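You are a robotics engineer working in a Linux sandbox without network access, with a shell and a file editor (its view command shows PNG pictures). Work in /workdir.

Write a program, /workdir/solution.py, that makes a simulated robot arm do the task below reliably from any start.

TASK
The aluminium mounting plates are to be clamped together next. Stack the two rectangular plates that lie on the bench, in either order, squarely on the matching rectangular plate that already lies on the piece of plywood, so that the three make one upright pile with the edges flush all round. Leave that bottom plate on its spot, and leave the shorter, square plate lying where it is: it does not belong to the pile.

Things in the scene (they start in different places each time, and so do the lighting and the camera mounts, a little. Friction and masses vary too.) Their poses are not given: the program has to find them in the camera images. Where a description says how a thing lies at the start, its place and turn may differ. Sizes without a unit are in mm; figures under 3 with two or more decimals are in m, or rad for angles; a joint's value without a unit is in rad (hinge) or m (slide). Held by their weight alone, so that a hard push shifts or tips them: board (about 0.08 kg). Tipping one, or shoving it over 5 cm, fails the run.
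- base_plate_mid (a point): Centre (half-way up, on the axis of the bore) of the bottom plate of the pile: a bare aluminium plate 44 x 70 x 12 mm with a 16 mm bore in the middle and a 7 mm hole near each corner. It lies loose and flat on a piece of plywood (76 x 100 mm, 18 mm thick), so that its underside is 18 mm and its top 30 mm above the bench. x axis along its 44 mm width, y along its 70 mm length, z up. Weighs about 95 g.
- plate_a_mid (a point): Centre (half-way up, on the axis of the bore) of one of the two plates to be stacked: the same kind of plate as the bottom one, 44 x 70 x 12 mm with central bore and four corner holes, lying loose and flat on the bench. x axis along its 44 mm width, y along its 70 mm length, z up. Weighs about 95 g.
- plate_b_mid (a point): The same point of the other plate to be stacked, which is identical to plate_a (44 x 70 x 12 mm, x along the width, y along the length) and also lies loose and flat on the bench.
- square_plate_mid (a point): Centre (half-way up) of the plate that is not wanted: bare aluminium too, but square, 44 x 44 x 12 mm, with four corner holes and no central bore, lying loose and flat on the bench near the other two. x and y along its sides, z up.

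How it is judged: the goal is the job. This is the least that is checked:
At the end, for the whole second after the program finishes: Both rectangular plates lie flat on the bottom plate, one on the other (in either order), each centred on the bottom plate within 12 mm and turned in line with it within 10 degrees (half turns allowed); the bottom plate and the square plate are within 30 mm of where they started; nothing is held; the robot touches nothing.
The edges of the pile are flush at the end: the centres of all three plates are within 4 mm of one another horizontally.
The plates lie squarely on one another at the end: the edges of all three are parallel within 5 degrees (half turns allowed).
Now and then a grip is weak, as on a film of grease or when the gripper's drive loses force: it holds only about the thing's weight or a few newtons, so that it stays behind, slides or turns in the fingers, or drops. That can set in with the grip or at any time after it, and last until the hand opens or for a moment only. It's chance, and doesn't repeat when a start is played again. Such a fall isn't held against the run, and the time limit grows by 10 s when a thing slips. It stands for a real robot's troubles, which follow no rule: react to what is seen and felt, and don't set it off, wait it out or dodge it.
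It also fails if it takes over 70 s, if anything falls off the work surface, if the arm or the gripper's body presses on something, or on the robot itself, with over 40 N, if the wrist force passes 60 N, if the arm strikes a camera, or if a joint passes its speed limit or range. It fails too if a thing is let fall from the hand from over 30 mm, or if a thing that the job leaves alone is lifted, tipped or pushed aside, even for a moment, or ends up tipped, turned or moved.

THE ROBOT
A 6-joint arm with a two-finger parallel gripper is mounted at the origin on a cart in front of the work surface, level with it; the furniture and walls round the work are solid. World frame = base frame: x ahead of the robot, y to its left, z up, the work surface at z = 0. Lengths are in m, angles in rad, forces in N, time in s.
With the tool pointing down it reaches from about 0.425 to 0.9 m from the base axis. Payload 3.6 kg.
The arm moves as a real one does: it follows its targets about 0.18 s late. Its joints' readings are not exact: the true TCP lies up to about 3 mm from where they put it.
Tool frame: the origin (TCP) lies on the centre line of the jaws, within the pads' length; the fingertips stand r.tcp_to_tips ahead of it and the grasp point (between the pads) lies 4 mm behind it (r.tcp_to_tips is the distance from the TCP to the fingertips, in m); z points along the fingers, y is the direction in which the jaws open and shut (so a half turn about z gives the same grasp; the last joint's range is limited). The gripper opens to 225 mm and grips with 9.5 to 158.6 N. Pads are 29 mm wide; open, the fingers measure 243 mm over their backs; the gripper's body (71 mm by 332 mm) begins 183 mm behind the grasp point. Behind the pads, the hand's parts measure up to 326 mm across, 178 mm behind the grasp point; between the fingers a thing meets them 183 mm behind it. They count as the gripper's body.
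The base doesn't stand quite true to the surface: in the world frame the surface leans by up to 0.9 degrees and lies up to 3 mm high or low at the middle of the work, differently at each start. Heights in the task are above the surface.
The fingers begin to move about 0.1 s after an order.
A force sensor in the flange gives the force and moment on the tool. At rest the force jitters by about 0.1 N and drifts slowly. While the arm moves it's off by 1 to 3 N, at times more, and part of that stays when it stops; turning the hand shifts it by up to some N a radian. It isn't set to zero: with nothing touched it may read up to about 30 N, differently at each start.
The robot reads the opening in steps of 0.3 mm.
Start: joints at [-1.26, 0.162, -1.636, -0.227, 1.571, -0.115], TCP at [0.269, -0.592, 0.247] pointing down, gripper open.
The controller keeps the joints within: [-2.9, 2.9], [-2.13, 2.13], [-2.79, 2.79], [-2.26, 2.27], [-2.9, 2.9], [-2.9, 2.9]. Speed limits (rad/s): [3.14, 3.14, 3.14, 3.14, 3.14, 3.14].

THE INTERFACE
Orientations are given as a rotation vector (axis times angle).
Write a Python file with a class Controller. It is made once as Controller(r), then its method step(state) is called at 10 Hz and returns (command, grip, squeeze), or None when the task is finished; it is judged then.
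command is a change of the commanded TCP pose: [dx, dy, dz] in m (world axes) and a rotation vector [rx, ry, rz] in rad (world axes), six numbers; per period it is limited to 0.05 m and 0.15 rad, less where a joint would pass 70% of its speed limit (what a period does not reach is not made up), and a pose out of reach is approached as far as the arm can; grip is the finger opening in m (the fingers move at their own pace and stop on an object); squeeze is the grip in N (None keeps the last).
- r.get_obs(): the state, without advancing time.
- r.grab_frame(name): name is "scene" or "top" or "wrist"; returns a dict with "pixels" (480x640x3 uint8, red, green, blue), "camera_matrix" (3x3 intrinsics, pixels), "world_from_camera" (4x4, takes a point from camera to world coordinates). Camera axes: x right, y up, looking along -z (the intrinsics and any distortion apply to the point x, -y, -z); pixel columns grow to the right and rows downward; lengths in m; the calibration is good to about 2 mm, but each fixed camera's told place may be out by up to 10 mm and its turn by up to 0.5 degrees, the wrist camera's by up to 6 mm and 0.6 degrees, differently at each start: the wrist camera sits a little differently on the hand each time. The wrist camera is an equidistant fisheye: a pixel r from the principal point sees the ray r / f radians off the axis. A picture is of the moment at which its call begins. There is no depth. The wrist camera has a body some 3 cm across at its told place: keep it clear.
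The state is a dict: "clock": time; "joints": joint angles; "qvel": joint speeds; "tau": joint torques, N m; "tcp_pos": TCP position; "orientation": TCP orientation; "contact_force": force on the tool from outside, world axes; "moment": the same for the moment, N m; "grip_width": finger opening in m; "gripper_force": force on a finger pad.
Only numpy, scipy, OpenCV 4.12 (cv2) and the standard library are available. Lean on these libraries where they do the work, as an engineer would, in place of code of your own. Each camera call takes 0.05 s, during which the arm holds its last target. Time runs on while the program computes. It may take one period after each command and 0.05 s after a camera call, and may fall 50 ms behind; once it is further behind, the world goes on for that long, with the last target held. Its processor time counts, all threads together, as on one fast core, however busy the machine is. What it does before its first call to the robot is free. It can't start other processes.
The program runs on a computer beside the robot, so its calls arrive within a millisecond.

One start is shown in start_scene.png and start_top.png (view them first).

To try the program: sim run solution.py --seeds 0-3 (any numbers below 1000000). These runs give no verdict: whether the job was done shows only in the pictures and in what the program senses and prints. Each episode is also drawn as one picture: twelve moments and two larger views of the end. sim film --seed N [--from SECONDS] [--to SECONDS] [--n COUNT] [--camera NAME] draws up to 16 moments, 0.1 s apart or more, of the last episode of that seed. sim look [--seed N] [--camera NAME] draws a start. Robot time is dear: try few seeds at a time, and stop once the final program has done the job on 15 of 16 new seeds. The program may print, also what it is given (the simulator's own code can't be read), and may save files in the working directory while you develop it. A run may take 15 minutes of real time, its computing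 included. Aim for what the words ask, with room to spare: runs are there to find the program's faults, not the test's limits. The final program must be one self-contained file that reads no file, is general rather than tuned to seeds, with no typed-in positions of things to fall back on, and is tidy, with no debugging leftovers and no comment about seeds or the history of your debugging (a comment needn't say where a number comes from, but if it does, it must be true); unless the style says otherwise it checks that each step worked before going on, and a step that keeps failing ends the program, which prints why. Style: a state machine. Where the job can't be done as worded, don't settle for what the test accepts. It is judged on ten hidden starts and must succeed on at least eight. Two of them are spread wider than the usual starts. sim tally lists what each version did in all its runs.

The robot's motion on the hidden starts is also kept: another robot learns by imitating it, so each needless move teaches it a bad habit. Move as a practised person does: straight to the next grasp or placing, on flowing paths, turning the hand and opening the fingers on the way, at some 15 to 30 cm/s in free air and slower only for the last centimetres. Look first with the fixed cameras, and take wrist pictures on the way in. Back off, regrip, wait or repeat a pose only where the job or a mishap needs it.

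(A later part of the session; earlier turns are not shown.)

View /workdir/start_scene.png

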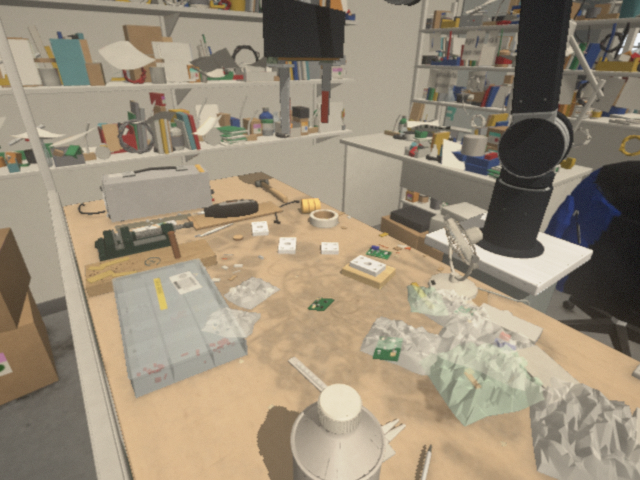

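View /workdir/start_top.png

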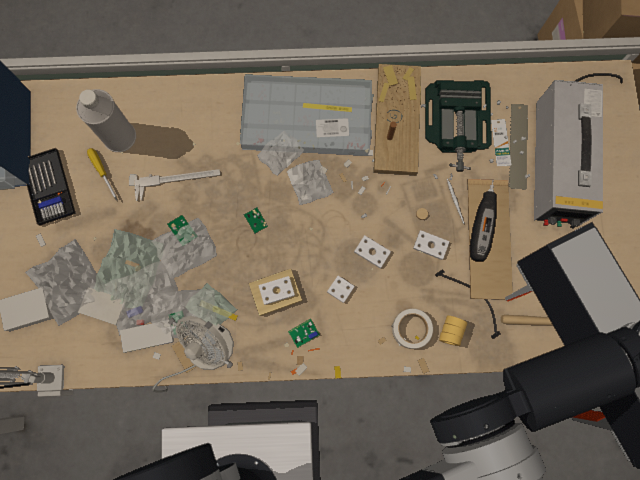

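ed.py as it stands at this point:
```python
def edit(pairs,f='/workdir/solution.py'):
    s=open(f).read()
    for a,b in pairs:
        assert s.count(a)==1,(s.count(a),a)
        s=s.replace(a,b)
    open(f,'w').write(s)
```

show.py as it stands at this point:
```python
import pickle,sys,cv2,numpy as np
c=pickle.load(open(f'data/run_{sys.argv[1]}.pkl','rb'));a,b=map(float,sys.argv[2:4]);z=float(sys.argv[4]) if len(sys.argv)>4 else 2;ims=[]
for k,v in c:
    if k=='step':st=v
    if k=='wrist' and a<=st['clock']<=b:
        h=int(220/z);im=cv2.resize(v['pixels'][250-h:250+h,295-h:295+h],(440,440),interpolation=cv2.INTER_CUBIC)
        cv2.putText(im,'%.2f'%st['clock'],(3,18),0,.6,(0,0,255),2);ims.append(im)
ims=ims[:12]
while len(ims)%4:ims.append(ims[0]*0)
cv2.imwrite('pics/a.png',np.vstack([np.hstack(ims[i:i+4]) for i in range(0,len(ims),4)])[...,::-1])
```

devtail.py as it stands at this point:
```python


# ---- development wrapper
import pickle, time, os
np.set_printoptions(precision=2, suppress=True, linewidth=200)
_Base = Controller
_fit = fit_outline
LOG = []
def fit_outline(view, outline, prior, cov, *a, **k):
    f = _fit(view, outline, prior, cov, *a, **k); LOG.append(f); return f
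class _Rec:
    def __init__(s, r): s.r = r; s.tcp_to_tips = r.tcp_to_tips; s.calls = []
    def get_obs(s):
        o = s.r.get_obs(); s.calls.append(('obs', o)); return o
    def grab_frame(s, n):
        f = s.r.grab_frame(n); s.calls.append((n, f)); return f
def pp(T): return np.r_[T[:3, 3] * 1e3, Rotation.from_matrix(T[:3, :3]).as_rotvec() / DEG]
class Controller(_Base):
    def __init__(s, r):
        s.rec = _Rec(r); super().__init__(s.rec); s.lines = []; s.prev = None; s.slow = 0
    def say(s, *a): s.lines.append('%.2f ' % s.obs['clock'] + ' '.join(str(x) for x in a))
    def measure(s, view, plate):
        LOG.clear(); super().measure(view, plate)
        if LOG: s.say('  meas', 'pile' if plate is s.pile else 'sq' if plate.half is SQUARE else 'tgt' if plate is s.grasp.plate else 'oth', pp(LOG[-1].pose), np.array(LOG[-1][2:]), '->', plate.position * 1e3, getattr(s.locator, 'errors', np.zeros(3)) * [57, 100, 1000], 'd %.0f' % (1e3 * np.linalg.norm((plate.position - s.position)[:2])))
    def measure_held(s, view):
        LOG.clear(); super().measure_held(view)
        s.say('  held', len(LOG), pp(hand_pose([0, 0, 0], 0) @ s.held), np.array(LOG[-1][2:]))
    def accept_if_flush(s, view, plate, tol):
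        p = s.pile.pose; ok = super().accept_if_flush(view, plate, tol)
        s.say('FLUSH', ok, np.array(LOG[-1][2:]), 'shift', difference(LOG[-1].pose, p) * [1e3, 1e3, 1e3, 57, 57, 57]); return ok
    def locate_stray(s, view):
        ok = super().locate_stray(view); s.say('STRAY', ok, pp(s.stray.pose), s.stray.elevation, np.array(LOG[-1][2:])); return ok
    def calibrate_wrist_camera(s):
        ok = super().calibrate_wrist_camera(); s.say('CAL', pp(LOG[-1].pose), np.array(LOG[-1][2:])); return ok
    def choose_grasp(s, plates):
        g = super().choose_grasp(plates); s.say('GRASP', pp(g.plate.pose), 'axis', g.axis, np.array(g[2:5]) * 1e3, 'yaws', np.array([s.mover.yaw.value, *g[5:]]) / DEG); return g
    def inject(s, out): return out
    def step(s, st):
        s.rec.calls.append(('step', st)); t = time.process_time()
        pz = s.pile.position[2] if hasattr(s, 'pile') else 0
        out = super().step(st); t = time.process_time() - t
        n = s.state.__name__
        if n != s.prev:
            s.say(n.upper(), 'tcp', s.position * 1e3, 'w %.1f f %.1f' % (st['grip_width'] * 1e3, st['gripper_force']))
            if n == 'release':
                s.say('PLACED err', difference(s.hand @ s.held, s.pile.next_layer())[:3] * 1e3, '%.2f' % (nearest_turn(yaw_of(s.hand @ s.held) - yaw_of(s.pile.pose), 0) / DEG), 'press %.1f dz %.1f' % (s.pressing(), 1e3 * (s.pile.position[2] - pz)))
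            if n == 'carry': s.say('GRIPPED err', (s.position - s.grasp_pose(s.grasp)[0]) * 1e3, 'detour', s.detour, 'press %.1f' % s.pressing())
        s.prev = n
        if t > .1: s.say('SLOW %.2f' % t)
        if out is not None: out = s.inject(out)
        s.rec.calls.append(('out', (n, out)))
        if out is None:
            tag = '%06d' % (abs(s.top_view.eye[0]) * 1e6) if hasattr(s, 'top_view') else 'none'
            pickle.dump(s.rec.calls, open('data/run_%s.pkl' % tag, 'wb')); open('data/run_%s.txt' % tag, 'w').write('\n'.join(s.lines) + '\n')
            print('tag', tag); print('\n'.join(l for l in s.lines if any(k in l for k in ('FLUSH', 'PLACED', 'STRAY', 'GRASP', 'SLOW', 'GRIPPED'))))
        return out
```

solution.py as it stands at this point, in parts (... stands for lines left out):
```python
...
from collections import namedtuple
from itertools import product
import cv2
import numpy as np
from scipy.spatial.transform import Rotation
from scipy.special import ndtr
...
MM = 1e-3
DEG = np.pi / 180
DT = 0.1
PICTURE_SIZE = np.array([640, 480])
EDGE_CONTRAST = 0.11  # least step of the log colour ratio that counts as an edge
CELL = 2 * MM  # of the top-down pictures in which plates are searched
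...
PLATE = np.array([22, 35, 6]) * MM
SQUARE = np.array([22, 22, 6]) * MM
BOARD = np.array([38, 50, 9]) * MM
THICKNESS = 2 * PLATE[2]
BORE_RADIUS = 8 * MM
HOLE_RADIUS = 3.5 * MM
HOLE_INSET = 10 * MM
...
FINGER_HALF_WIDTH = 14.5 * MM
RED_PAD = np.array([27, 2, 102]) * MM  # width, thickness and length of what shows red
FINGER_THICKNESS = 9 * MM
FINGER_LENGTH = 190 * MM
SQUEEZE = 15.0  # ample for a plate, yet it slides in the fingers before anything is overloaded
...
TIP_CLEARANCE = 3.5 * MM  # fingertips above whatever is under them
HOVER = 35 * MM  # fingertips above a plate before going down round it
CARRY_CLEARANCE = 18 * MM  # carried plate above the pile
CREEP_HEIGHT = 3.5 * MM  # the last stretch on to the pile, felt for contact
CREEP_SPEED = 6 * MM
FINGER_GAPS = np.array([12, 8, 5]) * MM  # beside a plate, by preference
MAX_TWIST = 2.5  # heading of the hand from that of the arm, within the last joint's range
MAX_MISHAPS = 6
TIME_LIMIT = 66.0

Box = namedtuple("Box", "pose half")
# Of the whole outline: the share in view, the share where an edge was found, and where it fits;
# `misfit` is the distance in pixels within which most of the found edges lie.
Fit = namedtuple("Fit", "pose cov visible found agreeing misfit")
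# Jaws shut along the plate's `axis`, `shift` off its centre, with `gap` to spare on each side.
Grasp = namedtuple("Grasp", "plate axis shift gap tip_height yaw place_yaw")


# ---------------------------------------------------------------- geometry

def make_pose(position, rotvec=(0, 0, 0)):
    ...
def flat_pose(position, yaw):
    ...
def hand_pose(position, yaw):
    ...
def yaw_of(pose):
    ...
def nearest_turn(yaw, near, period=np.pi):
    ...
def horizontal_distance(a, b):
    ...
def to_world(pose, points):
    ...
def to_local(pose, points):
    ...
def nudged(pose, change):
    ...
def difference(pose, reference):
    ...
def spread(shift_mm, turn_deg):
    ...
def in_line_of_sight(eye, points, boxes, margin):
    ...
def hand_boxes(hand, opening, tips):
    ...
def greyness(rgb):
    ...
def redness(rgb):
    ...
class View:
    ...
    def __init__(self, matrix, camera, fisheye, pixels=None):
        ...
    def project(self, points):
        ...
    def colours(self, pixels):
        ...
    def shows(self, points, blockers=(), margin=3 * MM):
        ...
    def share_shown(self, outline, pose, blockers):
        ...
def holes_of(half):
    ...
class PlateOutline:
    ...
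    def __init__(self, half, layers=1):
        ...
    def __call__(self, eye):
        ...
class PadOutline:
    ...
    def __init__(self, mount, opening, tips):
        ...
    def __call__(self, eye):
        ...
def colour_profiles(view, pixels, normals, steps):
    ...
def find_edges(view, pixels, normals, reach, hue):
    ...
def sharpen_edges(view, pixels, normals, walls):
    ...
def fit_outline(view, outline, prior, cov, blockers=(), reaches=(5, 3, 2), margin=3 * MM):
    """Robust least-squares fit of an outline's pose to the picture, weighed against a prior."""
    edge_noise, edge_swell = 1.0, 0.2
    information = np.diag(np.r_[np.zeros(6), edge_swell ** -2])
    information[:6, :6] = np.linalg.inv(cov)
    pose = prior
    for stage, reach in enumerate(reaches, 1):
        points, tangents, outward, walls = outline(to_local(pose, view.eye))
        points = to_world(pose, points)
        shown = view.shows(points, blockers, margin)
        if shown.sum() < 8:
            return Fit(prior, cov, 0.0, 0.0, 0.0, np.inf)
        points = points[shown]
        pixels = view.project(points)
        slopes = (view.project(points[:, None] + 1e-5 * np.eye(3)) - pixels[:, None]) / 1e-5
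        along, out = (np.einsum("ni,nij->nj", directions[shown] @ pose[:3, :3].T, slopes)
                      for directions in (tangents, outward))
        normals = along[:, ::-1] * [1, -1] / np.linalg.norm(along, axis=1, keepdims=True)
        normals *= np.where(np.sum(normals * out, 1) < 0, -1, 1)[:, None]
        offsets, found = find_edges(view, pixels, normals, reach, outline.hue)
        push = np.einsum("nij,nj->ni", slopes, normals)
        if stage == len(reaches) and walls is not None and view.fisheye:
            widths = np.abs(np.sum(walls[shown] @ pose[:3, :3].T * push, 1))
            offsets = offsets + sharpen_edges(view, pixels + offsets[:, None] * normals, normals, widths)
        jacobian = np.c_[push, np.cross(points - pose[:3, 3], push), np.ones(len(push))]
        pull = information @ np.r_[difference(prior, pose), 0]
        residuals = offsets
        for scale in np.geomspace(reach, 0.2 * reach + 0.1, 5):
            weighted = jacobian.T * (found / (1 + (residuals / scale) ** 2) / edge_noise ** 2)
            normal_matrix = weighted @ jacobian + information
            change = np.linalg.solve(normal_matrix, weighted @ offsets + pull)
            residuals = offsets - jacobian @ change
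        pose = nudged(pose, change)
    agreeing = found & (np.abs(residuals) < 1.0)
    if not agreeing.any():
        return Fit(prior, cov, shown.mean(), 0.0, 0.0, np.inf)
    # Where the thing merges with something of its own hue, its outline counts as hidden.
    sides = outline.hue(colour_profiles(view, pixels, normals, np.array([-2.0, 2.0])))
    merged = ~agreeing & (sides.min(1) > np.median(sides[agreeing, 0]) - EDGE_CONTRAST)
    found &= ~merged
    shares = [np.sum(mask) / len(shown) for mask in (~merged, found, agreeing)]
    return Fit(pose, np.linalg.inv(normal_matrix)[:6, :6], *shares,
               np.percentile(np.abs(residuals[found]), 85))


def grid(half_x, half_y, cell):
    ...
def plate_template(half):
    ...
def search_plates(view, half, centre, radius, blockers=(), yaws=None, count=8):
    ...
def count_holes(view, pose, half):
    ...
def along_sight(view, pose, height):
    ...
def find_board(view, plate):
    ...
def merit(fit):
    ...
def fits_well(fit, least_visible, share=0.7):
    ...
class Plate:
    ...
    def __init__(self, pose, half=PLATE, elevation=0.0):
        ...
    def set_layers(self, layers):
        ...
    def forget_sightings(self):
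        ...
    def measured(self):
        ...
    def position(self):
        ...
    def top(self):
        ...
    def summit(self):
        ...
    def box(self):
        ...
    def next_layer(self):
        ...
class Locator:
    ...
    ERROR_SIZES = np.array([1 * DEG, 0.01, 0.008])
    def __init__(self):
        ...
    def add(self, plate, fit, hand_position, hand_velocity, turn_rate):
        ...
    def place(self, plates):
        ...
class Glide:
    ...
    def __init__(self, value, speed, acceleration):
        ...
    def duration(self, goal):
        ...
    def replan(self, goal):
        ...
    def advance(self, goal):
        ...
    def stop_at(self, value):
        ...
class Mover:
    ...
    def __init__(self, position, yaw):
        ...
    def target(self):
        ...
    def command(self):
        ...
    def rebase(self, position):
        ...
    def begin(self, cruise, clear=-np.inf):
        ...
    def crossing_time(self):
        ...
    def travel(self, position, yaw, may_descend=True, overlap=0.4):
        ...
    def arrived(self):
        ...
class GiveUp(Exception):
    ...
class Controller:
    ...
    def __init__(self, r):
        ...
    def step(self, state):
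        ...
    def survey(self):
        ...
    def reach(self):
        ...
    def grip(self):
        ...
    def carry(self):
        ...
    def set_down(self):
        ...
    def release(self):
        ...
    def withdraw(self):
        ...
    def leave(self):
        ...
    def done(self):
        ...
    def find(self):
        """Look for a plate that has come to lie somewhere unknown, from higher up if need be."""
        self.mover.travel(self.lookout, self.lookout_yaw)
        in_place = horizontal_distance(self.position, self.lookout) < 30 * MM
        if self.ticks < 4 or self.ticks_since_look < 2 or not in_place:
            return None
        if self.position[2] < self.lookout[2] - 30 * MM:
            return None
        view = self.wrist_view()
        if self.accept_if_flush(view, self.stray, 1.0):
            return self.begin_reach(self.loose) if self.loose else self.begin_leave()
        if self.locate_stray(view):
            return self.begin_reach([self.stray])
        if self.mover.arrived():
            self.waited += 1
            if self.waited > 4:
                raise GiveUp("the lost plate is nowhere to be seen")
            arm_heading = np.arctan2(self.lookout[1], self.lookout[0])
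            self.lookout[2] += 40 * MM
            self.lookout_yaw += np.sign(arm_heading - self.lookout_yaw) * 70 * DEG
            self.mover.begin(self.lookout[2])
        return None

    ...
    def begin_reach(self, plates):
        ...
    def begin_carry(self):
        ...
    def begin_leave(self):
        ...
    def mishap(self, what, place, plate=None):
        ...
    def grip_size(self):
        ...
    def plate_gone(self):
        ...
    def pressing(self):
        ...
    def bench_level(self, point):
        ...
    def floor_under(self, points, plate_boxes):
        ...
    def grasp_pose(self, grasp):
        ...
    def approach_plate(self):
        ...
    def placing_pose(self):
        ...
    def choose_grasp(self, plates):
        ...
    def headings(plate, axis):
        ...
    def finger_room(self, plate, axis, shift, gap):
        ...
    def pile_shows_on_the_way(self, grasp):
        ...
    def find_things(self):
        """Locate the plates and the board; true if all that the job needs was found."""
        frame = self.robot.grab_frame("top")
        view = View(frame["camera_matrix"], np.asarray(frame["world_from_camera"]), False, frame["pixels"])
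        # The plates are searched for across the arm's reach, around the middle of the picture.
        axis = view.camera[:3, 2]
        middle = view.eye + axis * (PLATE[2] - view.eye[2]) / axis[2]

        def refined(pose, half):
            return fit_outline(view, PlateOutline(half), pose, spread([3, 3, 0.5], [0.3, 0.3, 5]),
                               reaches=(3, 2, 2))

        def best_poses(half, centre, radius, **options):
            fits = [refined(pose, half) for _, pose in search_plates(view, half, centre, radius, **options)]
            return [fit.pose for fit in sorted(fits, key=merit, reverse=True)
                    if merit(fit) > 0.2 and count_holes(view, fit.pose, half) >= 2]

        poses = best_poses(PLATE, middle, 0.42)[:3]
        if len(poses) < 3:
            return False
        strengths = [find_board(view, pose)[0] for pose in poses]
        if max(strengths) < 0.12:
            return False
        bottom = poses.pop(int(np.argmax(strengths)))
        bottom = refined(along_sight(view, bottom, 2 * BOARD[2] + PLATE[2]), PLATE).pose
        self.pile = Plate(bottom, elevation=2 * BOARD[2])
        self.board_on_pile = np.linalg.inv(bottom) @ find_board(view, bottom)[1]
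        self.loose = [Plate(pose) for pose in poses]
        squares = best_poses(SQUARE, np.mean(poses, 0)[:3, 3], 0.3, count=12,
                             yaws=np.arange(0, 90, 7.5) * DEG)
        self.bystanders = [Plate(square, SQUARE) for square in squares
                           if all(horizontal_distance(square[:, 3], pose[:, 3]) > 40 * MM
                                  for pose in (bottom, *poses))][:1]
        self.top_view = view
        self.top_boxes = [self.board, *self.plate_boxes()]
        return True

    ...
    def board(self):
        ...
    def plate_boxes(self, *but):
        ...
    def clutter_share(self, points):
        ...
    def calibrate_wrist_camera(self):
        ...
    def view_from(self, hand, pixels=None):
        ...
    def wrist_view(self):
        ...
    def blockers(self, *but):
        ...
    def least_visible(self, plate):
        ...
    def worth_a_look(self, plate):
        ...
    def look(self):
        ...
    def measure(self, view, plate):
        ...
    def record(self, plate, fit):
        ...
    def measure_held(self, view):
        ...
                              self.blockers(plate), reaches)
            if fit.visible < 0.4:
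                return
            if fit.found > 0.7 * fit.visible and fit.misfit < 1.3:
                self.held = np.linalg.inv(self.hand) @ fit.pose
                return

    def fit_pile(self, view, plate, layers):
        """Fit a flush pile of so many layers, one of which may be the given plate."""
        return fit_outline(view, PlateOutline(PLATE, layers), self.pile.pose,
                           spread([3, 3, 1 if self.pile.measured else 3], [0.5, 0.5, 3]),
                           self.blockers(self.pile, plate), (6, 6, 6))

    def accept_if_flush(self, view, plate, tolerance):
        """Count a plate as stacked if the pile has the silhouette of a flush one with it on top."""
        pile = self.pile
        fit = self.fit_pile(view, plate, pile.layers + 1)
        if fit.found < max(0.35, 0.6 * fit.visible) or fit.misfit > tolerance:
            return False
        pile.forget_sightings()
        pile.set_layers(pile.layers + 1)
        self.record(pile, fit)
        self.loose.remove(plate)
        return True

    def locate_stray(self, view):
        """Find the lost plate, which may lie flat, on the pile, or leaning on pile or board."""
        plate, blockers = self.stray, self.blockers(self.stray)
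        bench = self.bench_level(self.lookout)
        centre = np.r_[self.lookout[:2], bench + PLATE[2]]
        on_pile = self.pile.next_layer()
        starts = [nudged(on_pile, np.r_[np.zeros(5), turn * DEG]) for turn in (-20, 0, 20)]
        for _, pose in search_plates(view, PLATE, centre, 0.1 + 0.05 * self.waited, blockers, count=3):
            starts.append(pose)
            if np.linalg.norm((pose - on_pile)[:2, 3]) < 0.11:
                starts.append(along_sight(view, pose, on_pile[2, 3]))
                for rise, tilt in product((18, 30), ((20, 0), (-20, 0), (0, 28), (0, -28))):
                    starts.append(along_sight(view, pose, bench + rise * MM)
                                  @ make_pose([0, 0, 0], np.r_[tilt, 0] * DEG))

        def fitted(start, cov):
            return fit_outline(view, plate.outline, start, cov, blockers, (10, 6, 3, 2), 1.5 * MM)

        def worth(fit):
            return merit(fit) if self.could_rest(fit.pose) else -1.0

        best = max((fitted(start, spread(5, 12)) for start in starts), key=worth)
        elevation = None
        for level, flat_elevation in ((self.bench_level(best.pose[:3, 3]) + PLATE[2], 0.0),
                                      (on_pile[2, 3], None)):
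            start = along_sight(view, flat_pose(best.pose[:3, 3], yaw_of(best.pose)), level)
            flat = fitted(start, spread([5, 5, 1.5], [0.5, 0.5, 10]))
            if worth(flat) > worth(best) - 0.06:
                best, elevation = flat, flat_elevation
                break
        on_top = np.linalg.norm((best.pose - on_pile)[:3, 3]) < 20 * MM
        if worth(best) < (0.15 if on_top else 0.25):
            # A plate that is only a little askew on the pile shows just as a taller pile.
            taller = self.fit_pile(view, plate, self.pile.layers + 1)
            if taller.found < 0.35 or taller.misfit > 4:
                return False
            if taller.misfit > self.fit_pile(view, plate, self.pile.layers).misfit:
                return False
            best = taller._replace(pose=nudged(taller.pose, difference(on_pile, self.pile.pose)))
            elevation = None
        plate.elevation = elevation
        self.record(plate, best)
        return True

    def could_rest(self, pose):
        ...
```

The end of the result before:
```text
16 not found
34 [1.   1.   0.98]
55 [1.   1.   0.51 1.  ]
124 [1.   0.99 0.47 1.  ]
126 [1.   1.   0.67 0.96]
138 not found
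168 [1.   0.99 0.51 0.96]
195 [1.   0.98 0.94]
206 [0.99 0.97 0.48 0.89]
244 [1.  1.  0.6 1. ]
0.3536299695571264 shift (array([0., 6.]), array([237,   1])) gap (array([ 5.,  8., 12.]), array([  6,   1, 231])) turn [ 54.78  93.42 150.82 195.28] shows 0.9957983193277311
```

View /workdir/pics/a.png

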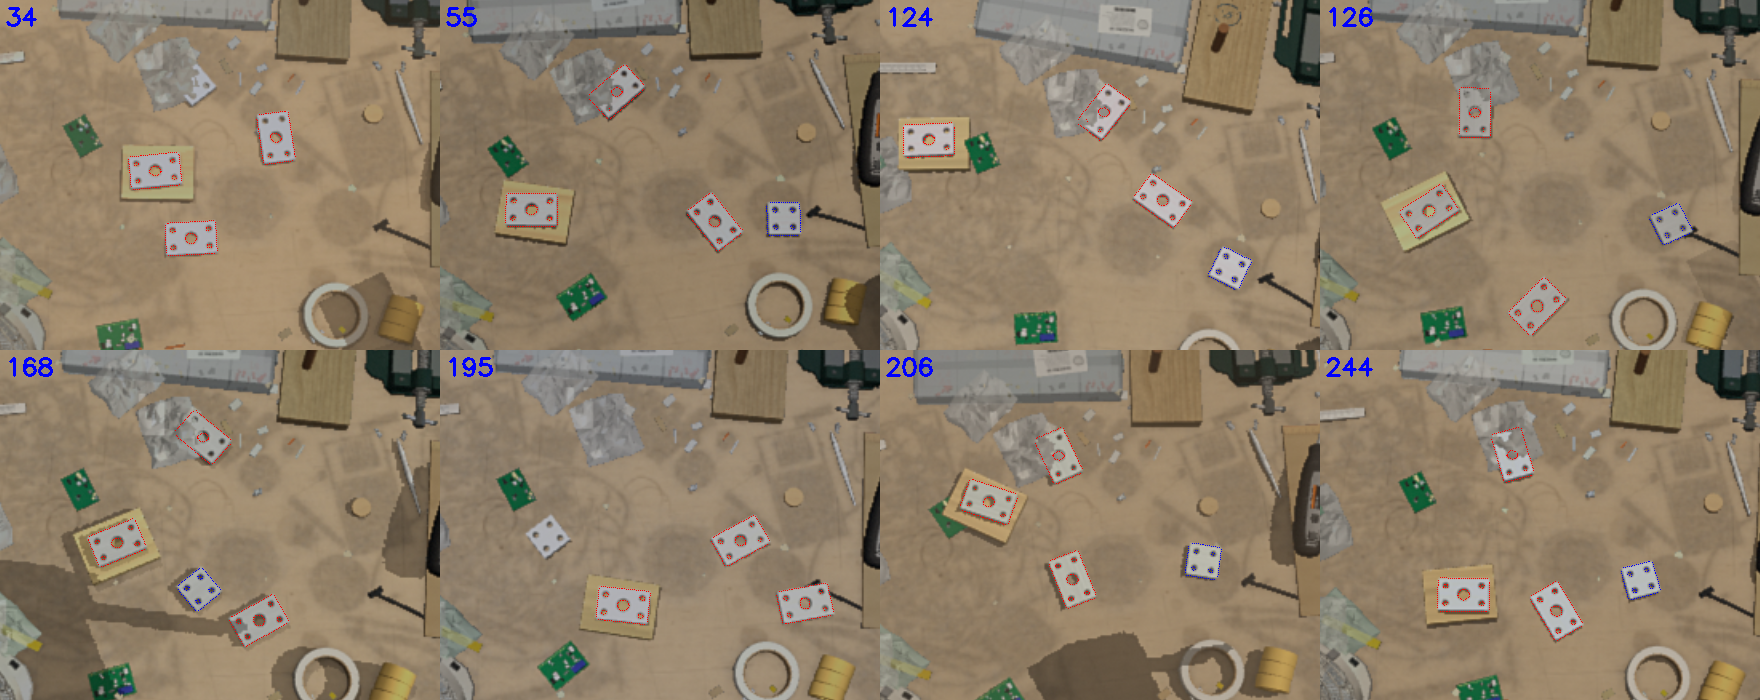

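```bash
cd /workdir; python3 - <<'E'
from ed import edit
edit([("np.mean(poses, 0)[:3, 3], 0.3, count=12","middle, 0.36, count=12")])
E
cat > drop.py <<'E'
_Dev = Controller
class Controller(_Dev):
    dropped = 0; count = 0
    def inject(s, out):
        layer = s.pile.layers
        if s.state == s.carry and s.dropped < layer and s.mover.crossing and s.ticks > 5 and horizontal_distance(s.position, s.pile.position) < DROP[layer - 1]:
            s.dropped = layer; s.count = 2; s.say('GRASP-DROP at d %.0f' % (1e3 * horizontal_distance(s.position, s.pile.position)))
        if s.count:
            s.count -= 1; return out[0], s.grip_size() + .004, out[2]
        return out
E
mk(){ (cat solution.py devtail.py; echo "DROP=($1)"; cat drop.py) > dev.py; }; mv data/run_* old2/
mk .10,.06; sim run dev.py --seeds 30 | grep -v 'SLOW\|GRIPPED'
```

```text
seed 30: ran (14.37 s, 0.27 s of it while the program computed)
  peaks (forces smoothed over 0.04 s; joint_speed as a share of its limit): {'wrist_N': 3.97, 'joint_speed': 0.32}
  printed:
    7.1 s: the plate slipped from the fingers
    12.0 s: the plate slipped from the fingers
    Both plates lie flush on the bottom plate.
    tag 224760
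    0.00 GRASP [ 563.65 -432.43    6.01   -0.      0.01  172.17] axis 0 [ 0.  12.  -2.5] yaws [-65.61  82.17  71.28]
    6.62 GRASP-DROP at d 75
    7.57 FLUSH True [1.   1.   0.92 0.42] shift [ 0.23  0.24 -9.34 -0.15  0.41 -0.3 ]
    7.57 GRASP [ 511.44 -329.16    5.4     0.      0.    138.1 ] axis 0 [ 0.  12.  -2.5] yaws [71.2  48.1  70.93]
    11.57 GRASP-DROP at d 47
    12.62 FLUSH True [0.59 0.58 0.52 0.63] shift [ -0.02  -4.16 -11.72  -0.35   0.25  -0.08]
seed 30 drawn, picture: /workdir/pics/film_20_30.png
1 run
```

```bash
cd /workdir; python3 show.py 224760 6.5 13 1.8; grep -v ' sq \|oth' data/run_224760.txt | tail -32
```

View /workdir/pics/a.png

```text
4.27 GRIP tcp [ 571.26 -429.06   15.89] w 67.9 f 0.0
4.77 CARRY tcp [ 570.97 -428.62   13.82] w 43.8 f 15.0
4.77 GRIPPED err [ 0.22 -0.41  0.73] detour False press 0.0
4.97   held 1 [ 0.48 -0.11 -6.25 -0.01 -0.01 89.92] [0.65 0.65 0.65 0.49]
5.42   held 1 [ 0.41 -0.23 -6.27 -0.01 -0.01 89.74] [0.66 0.66 0.65 0.46]
5.87   held 1 [ 0.57 -0.11 -6.28 -0.01 -0.   89.86] [0.42 0.42 0.41 0.54]
5.87   meas pile [442.72 -90.64  22.26  -0.08   0.04 161.22] [0.71 0.71 0.71 0.23] -> [443.79 -92.51  22.21] [-0.19  0.39 12.19] d 268
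6.22   held 1 [ 0.44 -0.11 -6.3  -0.01 -0.   89.9 ] [0.61 0.61 0.6  0.57]
6.22   meas pile [442.8  -90.57  23.05  -0.1    0.11 161.36] [1.   1.   0.97 0.6 ] -> [443.96 -93.08  22.77] [-0.19  0.4  12.38] d 173
6.47   held 1 [ 0.44 -0.13 -6.34 -0.01 -0.01 89.94] [0.64 0.64 0.63 0.54]
6.47   meas pile [443.02 -90.    22.94   0.14   0.06 161.35] [1.   1.   0.92 0.77] -> [444.15 -92.45  22.74] [-0.27  0.44 12.15] d 109
6.62 GRASP-DROP at d 75
6.72   held 1 [ 0.32 -0.11 -6.36 -0.01 -0.   90.03] [0.43 0.43 0.41 0.73]
6.72   meas pile [442.88 -90.06  20.31   0.16  -0.01 161.23] [0.81 0.81 0.77 0.67] -> [444.05 -92.04  21.88] [-0.28  0.46 11.98] d 55
7.07 FIND tcp [446.49 -99.75  59.26] w 39.6 f 0.0
7.57 FLUSH True [1.   1.   0.92 0.42] shift [ 0.23  0.24 -9.34 -0.15  0.41 -0.3 ]
7.57 GRASP [ 511.44 -329.16    5.4     0.      0.    138.1 ] axis 0 [ 0.  12.  -2.5] yaws [71.2  48.1  70.93]
7.57 REACH tcp [ 449.09 -111.44   68.22] w 67.6 f 0.0
8.62   meas tgt [ 513.03 -329.      8.49    0.08   -0.13  138.04] [0.57 0.57 0.56 0.37] -> [ 511.54 -328.61    5.35] [-0.37  0.66 10.02] d 52
8.87   meas tgt [ 512.37 -329.43    4.5    -0.05   -0.01  138.08] [0.84 0.84 0.83 0.45] -> [ 511.71 -328.51    5.23] [-0.42  0.67  9.56] d 13
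9.52 GRIP tcp [ 512.79 -329.34   14.02] w 67.9 f 0.0
10.02 CARRY tcp [ 511.91 -328.67   10.89] w 43.8 f 15.0
10.02 GRIPPED err [ 0.19 -0.16  0.17] detour False press 0.0
10.22   held 1 [ 0.17 -0.16 -5.69  0.    0.   90.05] [0.65 0.65 0.65 0.54]
10.67   held 1 [ 0.14 -0.19 -5.71  0.    0.   90.1 ] [0.65 0.65 0.63 0.62]
11.12   held 1 [ 0.14 -0.05 -5.74  0.    0.   90.22] [0.66 0.66 0.65 0.58]
11.57   held 1 [ 0.14 -0.05 -5.74  0.    0.   90.22] [0.35 0.35 0.35 0.51]
11.57 GRASP-DROP at d 47
12.02 FIND tcp [445.42 -92.86  51.42] w 39.6 f 0.0
12.62 FLUSH True [0.59 0.58 0.52 0.63] shift [ -0.02  -4.16 -11.72  -0.35   0.25  -0.08]
12.62 LEAVE tcp [443.14 -95.54  76.67] w 67.9 f 0.0
13.07 DONE tcp [ 446.01 -100.54  109.5 ] w 67.9 f 0.0
```

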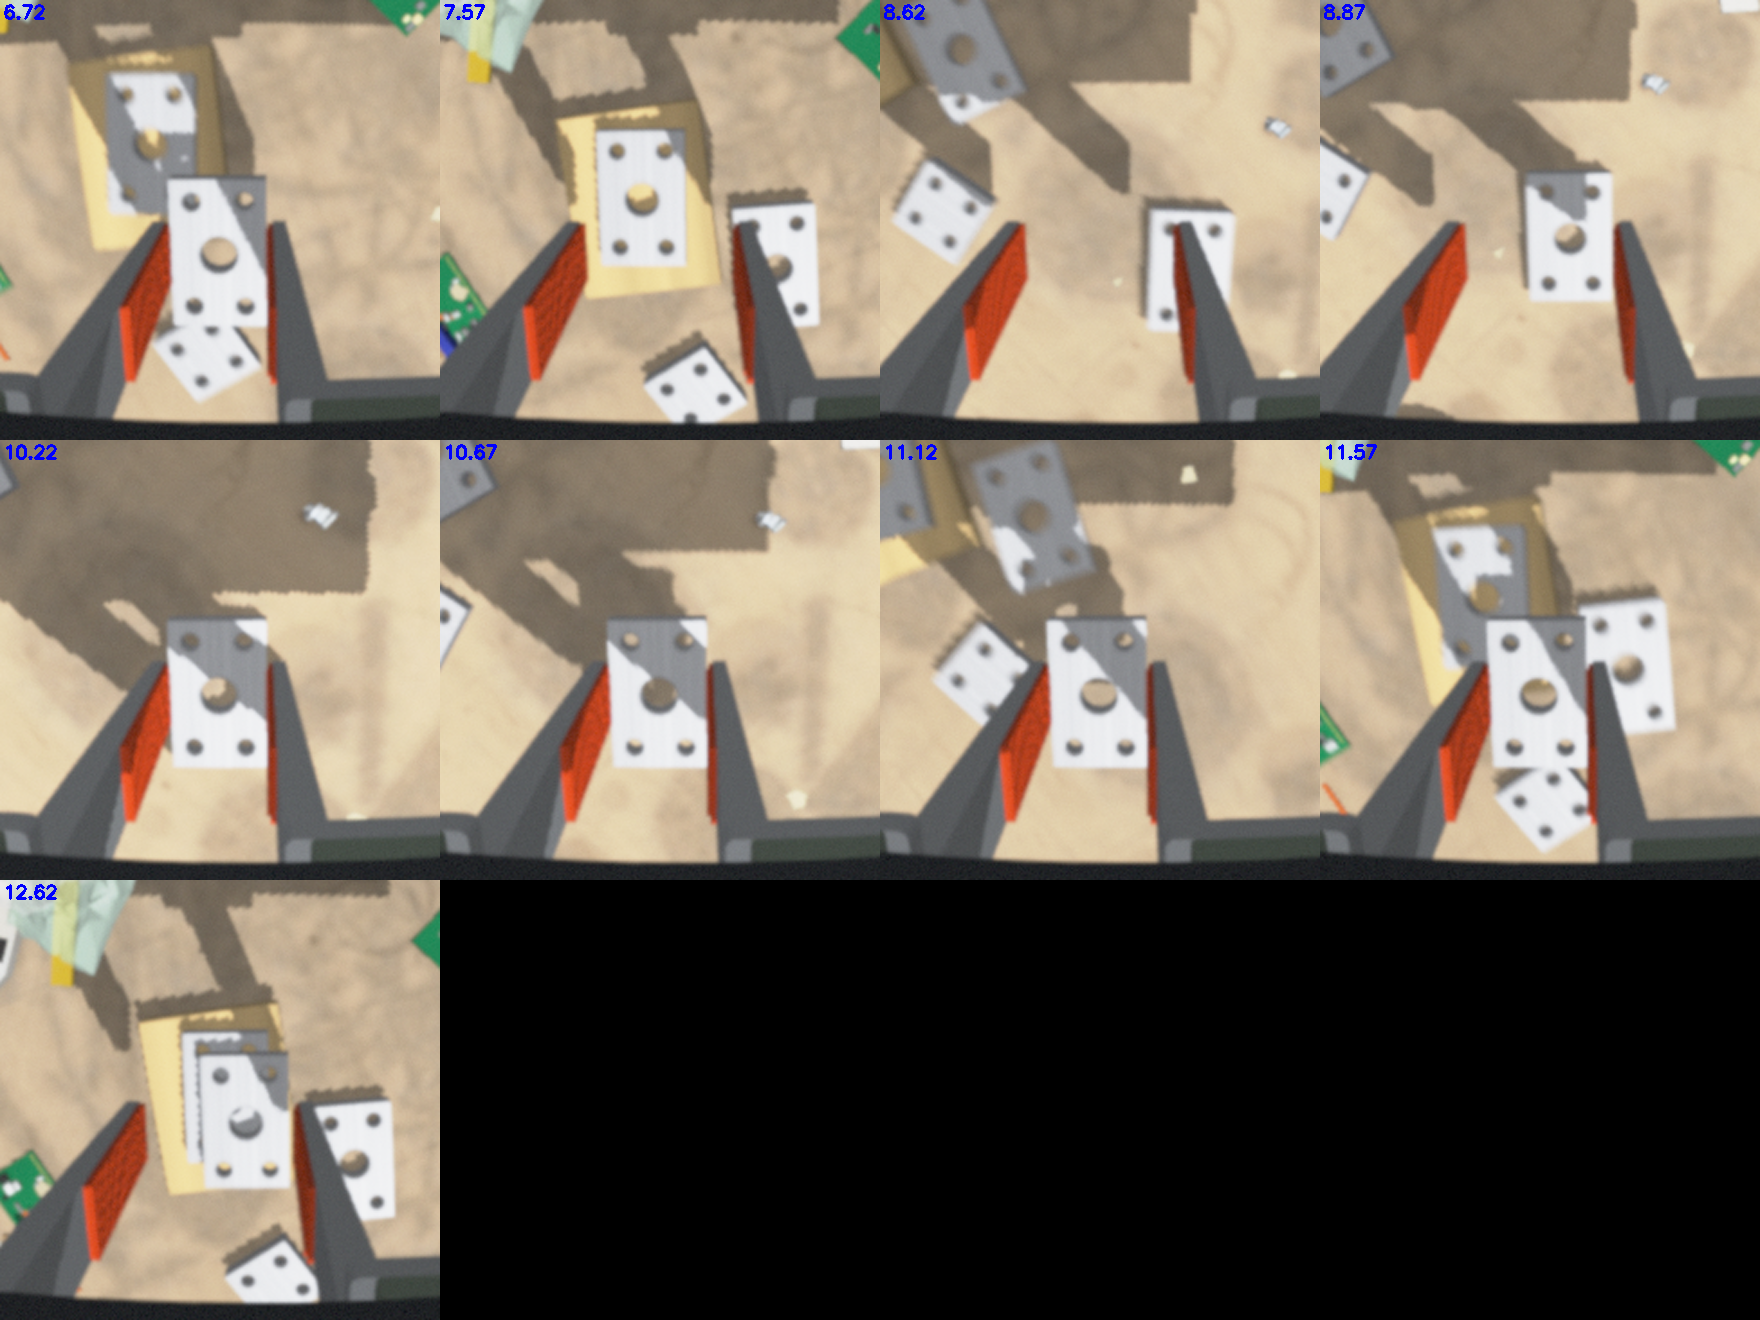

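```bash
cd /workdir; python3 - <<'E'
from ed import edit
s=open('solution.py').read()
a=s.index('    def fit_pile(');b=s.index('    def locate_stray(')
s=s[:a]+'''    def fit_pile(self, view, plate, layers):
        """Fit a flush pile of so many layers, one of which may be the given plate.

        The last pass looks far from the outline, so that edges which stick out count against it.
        """
        outline, blockers = PlateOutline(PLATE, layers), self.blockers(self.pile, plate)
        fit = fit_outline(view, outline, self.pile.pose, spread([3, 3, 0.7], [0.4, 0.4, 3]), blockers)
        check = fit_outline(view, outline, fit.pose, spread(0.01, 0.01), blockers, reaches=(12,))
        return check._replace(cov=fit.cov)

    def accept_if_flush(self, view, plate, tolerance):
        """Count a plate as stacked if the pile, with it, has a flush outline and an open bore."""
        pile = self.pile
        fit = self.fit_pile(view, plate, pile.layers + 1)
        if fit.found < 0.55 or fit.misfit > tolerance:
            return False
        spots = to_world(fit.pose, np.array([[[0, 0, 0], [0, 18, 0], [0, -18, 0]]]) * MM
                         + [0, 0, pile.layers * PLATE[2]])
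        bore, *metal = greyness(view.colours(view.project(spots)))[0]
        if bore > np.mean(metal) - EDGE_CONTRAST:
            return False
        pile.forget_sightings()
        pile.set_layers(pile.layers + 1)
        self.record(pile, fit)
        self.loose.remove(plate)
        return True

'''+s[b:]
open('solution.py','w').write(s)
edit([
("        if self.accept_if_flush(view, self.stray, 1.0):","        over_its_place = horizontal_distance(self.lookout, self.pile.position) < 10 * MM\n        if over_its_place and self.accept_if_flush(view, self.stray, 1.0):"),
('''            taller = self.fit_pile(view, plate, self.pile.layers + 1)
            if taller.found < 0.35 or taller.misfit > 4:
                return False
            if taller.misfit > self.fit_pile(view, plate, self.pile.layers).misfit:
                return False
''','''            same, taller = (self.fit_pile(view, plate, self.pile.layers + more) for more in (0, 1))
            if horizontal_distance(centre, self.pile.position) > 30 * MM or merit(same) > 0.85:
                return False
'''),
])
E
cat > replay.py <<'E'
import pickle,sys
exec(open('solution.py').read()+open('devtail.py').read().replace("pickle.dump(","(").replace("open('data/run_%s.pkl' % tag, 'wb')","0").replace("open('data/run_%s.txt' % tag, 'w').write","len"))
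def replay(fn,keys):
    c=pickle.load(open(fn,'rb'))
    class R:
        tcp_to_tips=.008
        def get_obs(s):return cur['obs']
        def grab_frame(s,n):
            if n not in cur: raise StopIteration
            return cur[n]
    C=Controller(R());steps=[]
    for k,v in c:
        if k=='step':steps.append({})
        steps[-1][k]=v
    for cur in steps:
        try:
            if C.step(cur['step']) is None:break
        except StopIteration: print('diverged at',cur['step']['clock']);break
    print('\n'.join(l for l in C.lines if any(k in l for k in keys)))
    return C
if __name__=='__main__':
    for fn in sys.argv[1:]: print(fn);replay(fn,('FLUSH','STRAY'))
E
python3 replay.py data/run_224760.pkl old2/run_{242947,233910,272501,266139}.pkl | grep -v 'GRASP\|PLACED\|GRIPPED\|SLOW' | awk '!s[$0]++'
```

```text
data/run_224760.pkl
7.1 s: the plate slipped from the fingers
diverged at 7.8167
7.57 STRAY True [ 496.87 -154.43    3.63    0.      0.    165.31] 0.0 [0.55 0.55 0.55 0.08]
old2/run_242947.pkl
7.2 s: the plate does not lie flush
diverged at 11.6083
7.16 FLUSH False [1.   1.   0.78 9.32] shift [ 0.81 -1.05 -0.24 -0.08  0.05  0.03]
old2/run_233910.pkl
Both plates lie flush on the bottom plate.
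tag 233910
7.38 FLUSH True [0.85 0.85 0.76 0.25] shift [ 0.52  0.43 -0.04  0.06  0.08 -0.1 ]
13.38 FLUSH True [1.   1.   0.84 1.04] shift [-0.11 -0.04 -0.05  0.34  0.25  0.3 ]
old2/run_272501.pkl
tag 272501
6.39 FLUSH True [1.   1.   0.98 0.47] shift [ 0.32 -0.78 -0.04  0.02  0.09 -0.23]
11.69 FLUSH True [1.   1.   0.96 0.48] shift [-0.97  0.04  0.   -0.    0.12 -0.15]
old2/run_266139.pkl
tag 266139
7.56 FLUSH True [0.97 0.97 0.97 0.33] shift [ 0.61 -0.77 -0.33 -0.07  0.15 -0.34]
14.61 FLUSH True [0.96 0.96 0.92 0.45] shift [-0.76 -0.    0.02 -0.01  0.26  0.02]
```

```bash
cd /workdir; python3 - <<'E'
from ed import edit
edit([
('''        """Fit a flush pile of so many layers, one of which may be the given plate.

        The last pass looks far from the outline, so that edges which stick out count against it.
        """
        outline, blockers = PlateOutline(PLATE, layers), self.blockers(self.pile, plate)
        fit = fit_outline(view, outline, self.pile.pose, spread([3, 3, 0.7], [0.4, 0.4, 3]), blockers)
        check = fit_outline(view, outline, fit.pose, spread(0.01, 0.01), blockers, reaches=(12,))
        return check._replace(cov=fit.cov)
''','''        """Fit a flush pile of so many layers, one of which may be the given plate."""
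        return fit_outline(view, PlateOutline(PLATE, layers), self.pile.pose,
                           spread([3, 3, 0.7], [0.4, 0.4, 3]), self.blockers(self.pile, plate))
'''),
("if fit.found < 0.55 or fit.misfit > tolerance:","if fit.found < 0.55 or fit.misfit > tolerance or fit.overhung > 0.1:"),
('''# Of the whole outline: the share in view, the share where an edge was found, and where it fits;
# `misfit` is the distance in pixels within which most of the found edges lie.
Fit = namedtuple("Fit", "pose cov visible found agreeing misfit")''','''# Shares of an outline: in view, with an edge near it, with an edge on it, and with a strip of metal
# beyond it; `misfit` is the distance in pixels within which most of the found edges lie.
Fit = namedtuple("Fit", "pose cov visible found agreeing overhung misfit",
                 defaults=(0.0, 0.0, 0.0, 0.0, np.inf))'''),
("return Fit(prior, cov, 0.0, 0.0, 0.0, np.inf)","return Fit(prior, cov)"),
("return Fit(prior, cov, shown.mean(), 0.0, 0.0, np.inf)","return Fit(prior, cov, shown.mean())"),
('''    sides = outline.hue(colour_profiles(view, pixels, normals, np.array([-2.0, 2.0])))
    merged = ~agreeing & (sides.min(1) > np.median(sides[agreeing, 0]) - EDGE_CONTRAST)
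    found &= ~merged
    shares = [np.sum(mask) / len(shown) for mask in (~merged, found, agreeing)]
''','''    hues = outline.hue(colour_profiles(view, pixels, normals, np.array([-2.0, 2.0, 18.0])))
    inside, outside, beyond = (hues > np.median(hues[agreeing, 0]) - EDGE_CONTRAST).T
    merged = ~agreeing & inside & outside
    found &= ~merged
    shares = [np.sum(mask) / len(shown) for mask in (~merged, found, agreeing, merged & ~beyond)]
'''),
])
E
python3 replay.py old2/run_{242947,233910,272501,266139}.pkl | grep FLUSH | awk '!s[$0]++'
cat > t12.py <<'E'
# flush test on stored pictures of known piles
import pickle
exec(open('solution.py').read())
np.set_printoptions(precision=2,suppress=True,linewidth=200)
for fn,t,p,yaw,layers,note in (('data/run_224760.pkl',12.62,[444,-92,21.9],161.3,2,'10 mm off'),('data/run_224760.pkl',7.57,[444,-92,21.9],161.3,2,'bare'),('data/run_224760.pkl',7.57,[444,-92,21.9],161.3,1,'bare as 1'),('old/run_288043.pkl',11.59,[469.2,40.5,26],162.1,2,'good, dark wall'),('old/run_288043.pkl',11.94,[469.2,40.5,26],162.1,2,'good, dark wall')):
    c=pickle.load(open(fn,'rb'));fr=[]
    for k,v in c:
        if k=='step':st=v
        if k=='wrist':fr.append((st,v))
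    class R:
        tcp_to_tips=.008
        def get_obs(s):return fr[0][0]
        def grab_frame(s,n):return fr[0][1]
    C=Controller(R());C.calibrate_wrist_camera();st,f=min(fr,key=lambda x:abs(x[0]['clock']-t))
    H=f['world_from_camera']@np.linalg.inv(C.told_mount);v=C.view_from(H,f['pixels'])
    r=fit_outline(v,PlateOutline(PLATE,layers),flat_pose(np.array(p)*MM,yaw*DEG),spread([3,3,.7],[.4,.4,3]),hand_boxes(H,st['grip_width'],.008));print(note,np.array(r[2:]),merit(r))
E
python3 t12.py
```

```text
7.16 FLUSH True [1.   1.   0.95 0.   0.63] shift [ 0.81 -1.05 -0.24 -0.08  0.05  0.03]
13.41 FLUSH True [1.   1.   0.92 0.   0.69] shift [-0.22 -0.13 -0.28  0.07  0.29  0.03]
7.38 FLUSH True [0.85 0.85 0.8  0.01 0.25] shift [ 0.52  0.43 -0.04  0.05  0.08 -0.1 ]
13.38 FLUSH True [1.   1.   0.83 0.   1.35] shift [-0.11 -0.04 -0.05  0.34  0.25  0.3 ]
6.39 FLUSH True [1.   1.   0.98 0.   0.48] shift [ 0.32 -0.78 -0.04  0.02  0.09 -0.23]
11.69 FLUSH True [1.   1.   0.96 0.   0.49] shift [-0.97  0.04  0.   -0.    0.12 -0.15]
7.56 FLUSH True [0.97 0.97 0.97 0.03 0.34] shift [ 0.61 -0.77 -0.33 -0.07  0.15 -0.34]
14.61 FLUSH True [0.96 0.96 0.92 0.04 0.42] shift [-0.76 -0.    0.02 -0.01  0.26  0.02]
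10 mm off [0.55 0.47 0.36 0.24 1.89] 0.17708333333333326
bare [1.   1.   0.66 0.   1.54] 0.31958762886597936
bare as 1 [1.   1.   1.   0.   0.28] 1.0
good, dark wall [1.   1.   0.97 0.   0.65] 0.9368421052631579
good, dark wall [1.   1.   0.99 0.   0.54] 0.9791666666666667
```

```bash
cd /workdir; cat > t13.py <<'E'
from replay import *
import replay as rp
ims=[]
old=rp._Base.fit_pile
def fp(s,view,plate,layers):
    f=old(s,view,plate,layers);u=view.project(f.pose[:3,3]+[0,0,.012]).astype(int)
    im=cv2.resize(view.pixels[u[1]-58:u[1]+58,u[0]-58:u[0]+58].astype('u1'),None,fx=4,fy=4,interpolation=cv2.INTER_CUBIC)
    for q in view.project(to_world(f.pose,PlateOutline(PLATE,layers)(to_local(f.pose,view.eye))[0])): cv2.circle(im,tuple(((q-u+58.5)*4).astype(int)),1,(255,0,0),-1)
    cv2.putText(im,'%.2f'%f.misfit,(3,20),0,.7,(0,0,255),2);ims.append(im);return f
rp._Base.fit_pile=fp
for fn in sys.argv[1:]: replay(fn,())
while len(ims)%4:ims.append(ims[0]*0)
cv2.imwrite('pics/a.png',np.vstack([np.hstack(ims[i:i+4]) for i in range(0,len(ims),4)])[...,::-1])
E
python3 t13.py old2/run_{242947,233910,272501,266139}.pkl >/dev/null
```

View /workdir/pics/a.png

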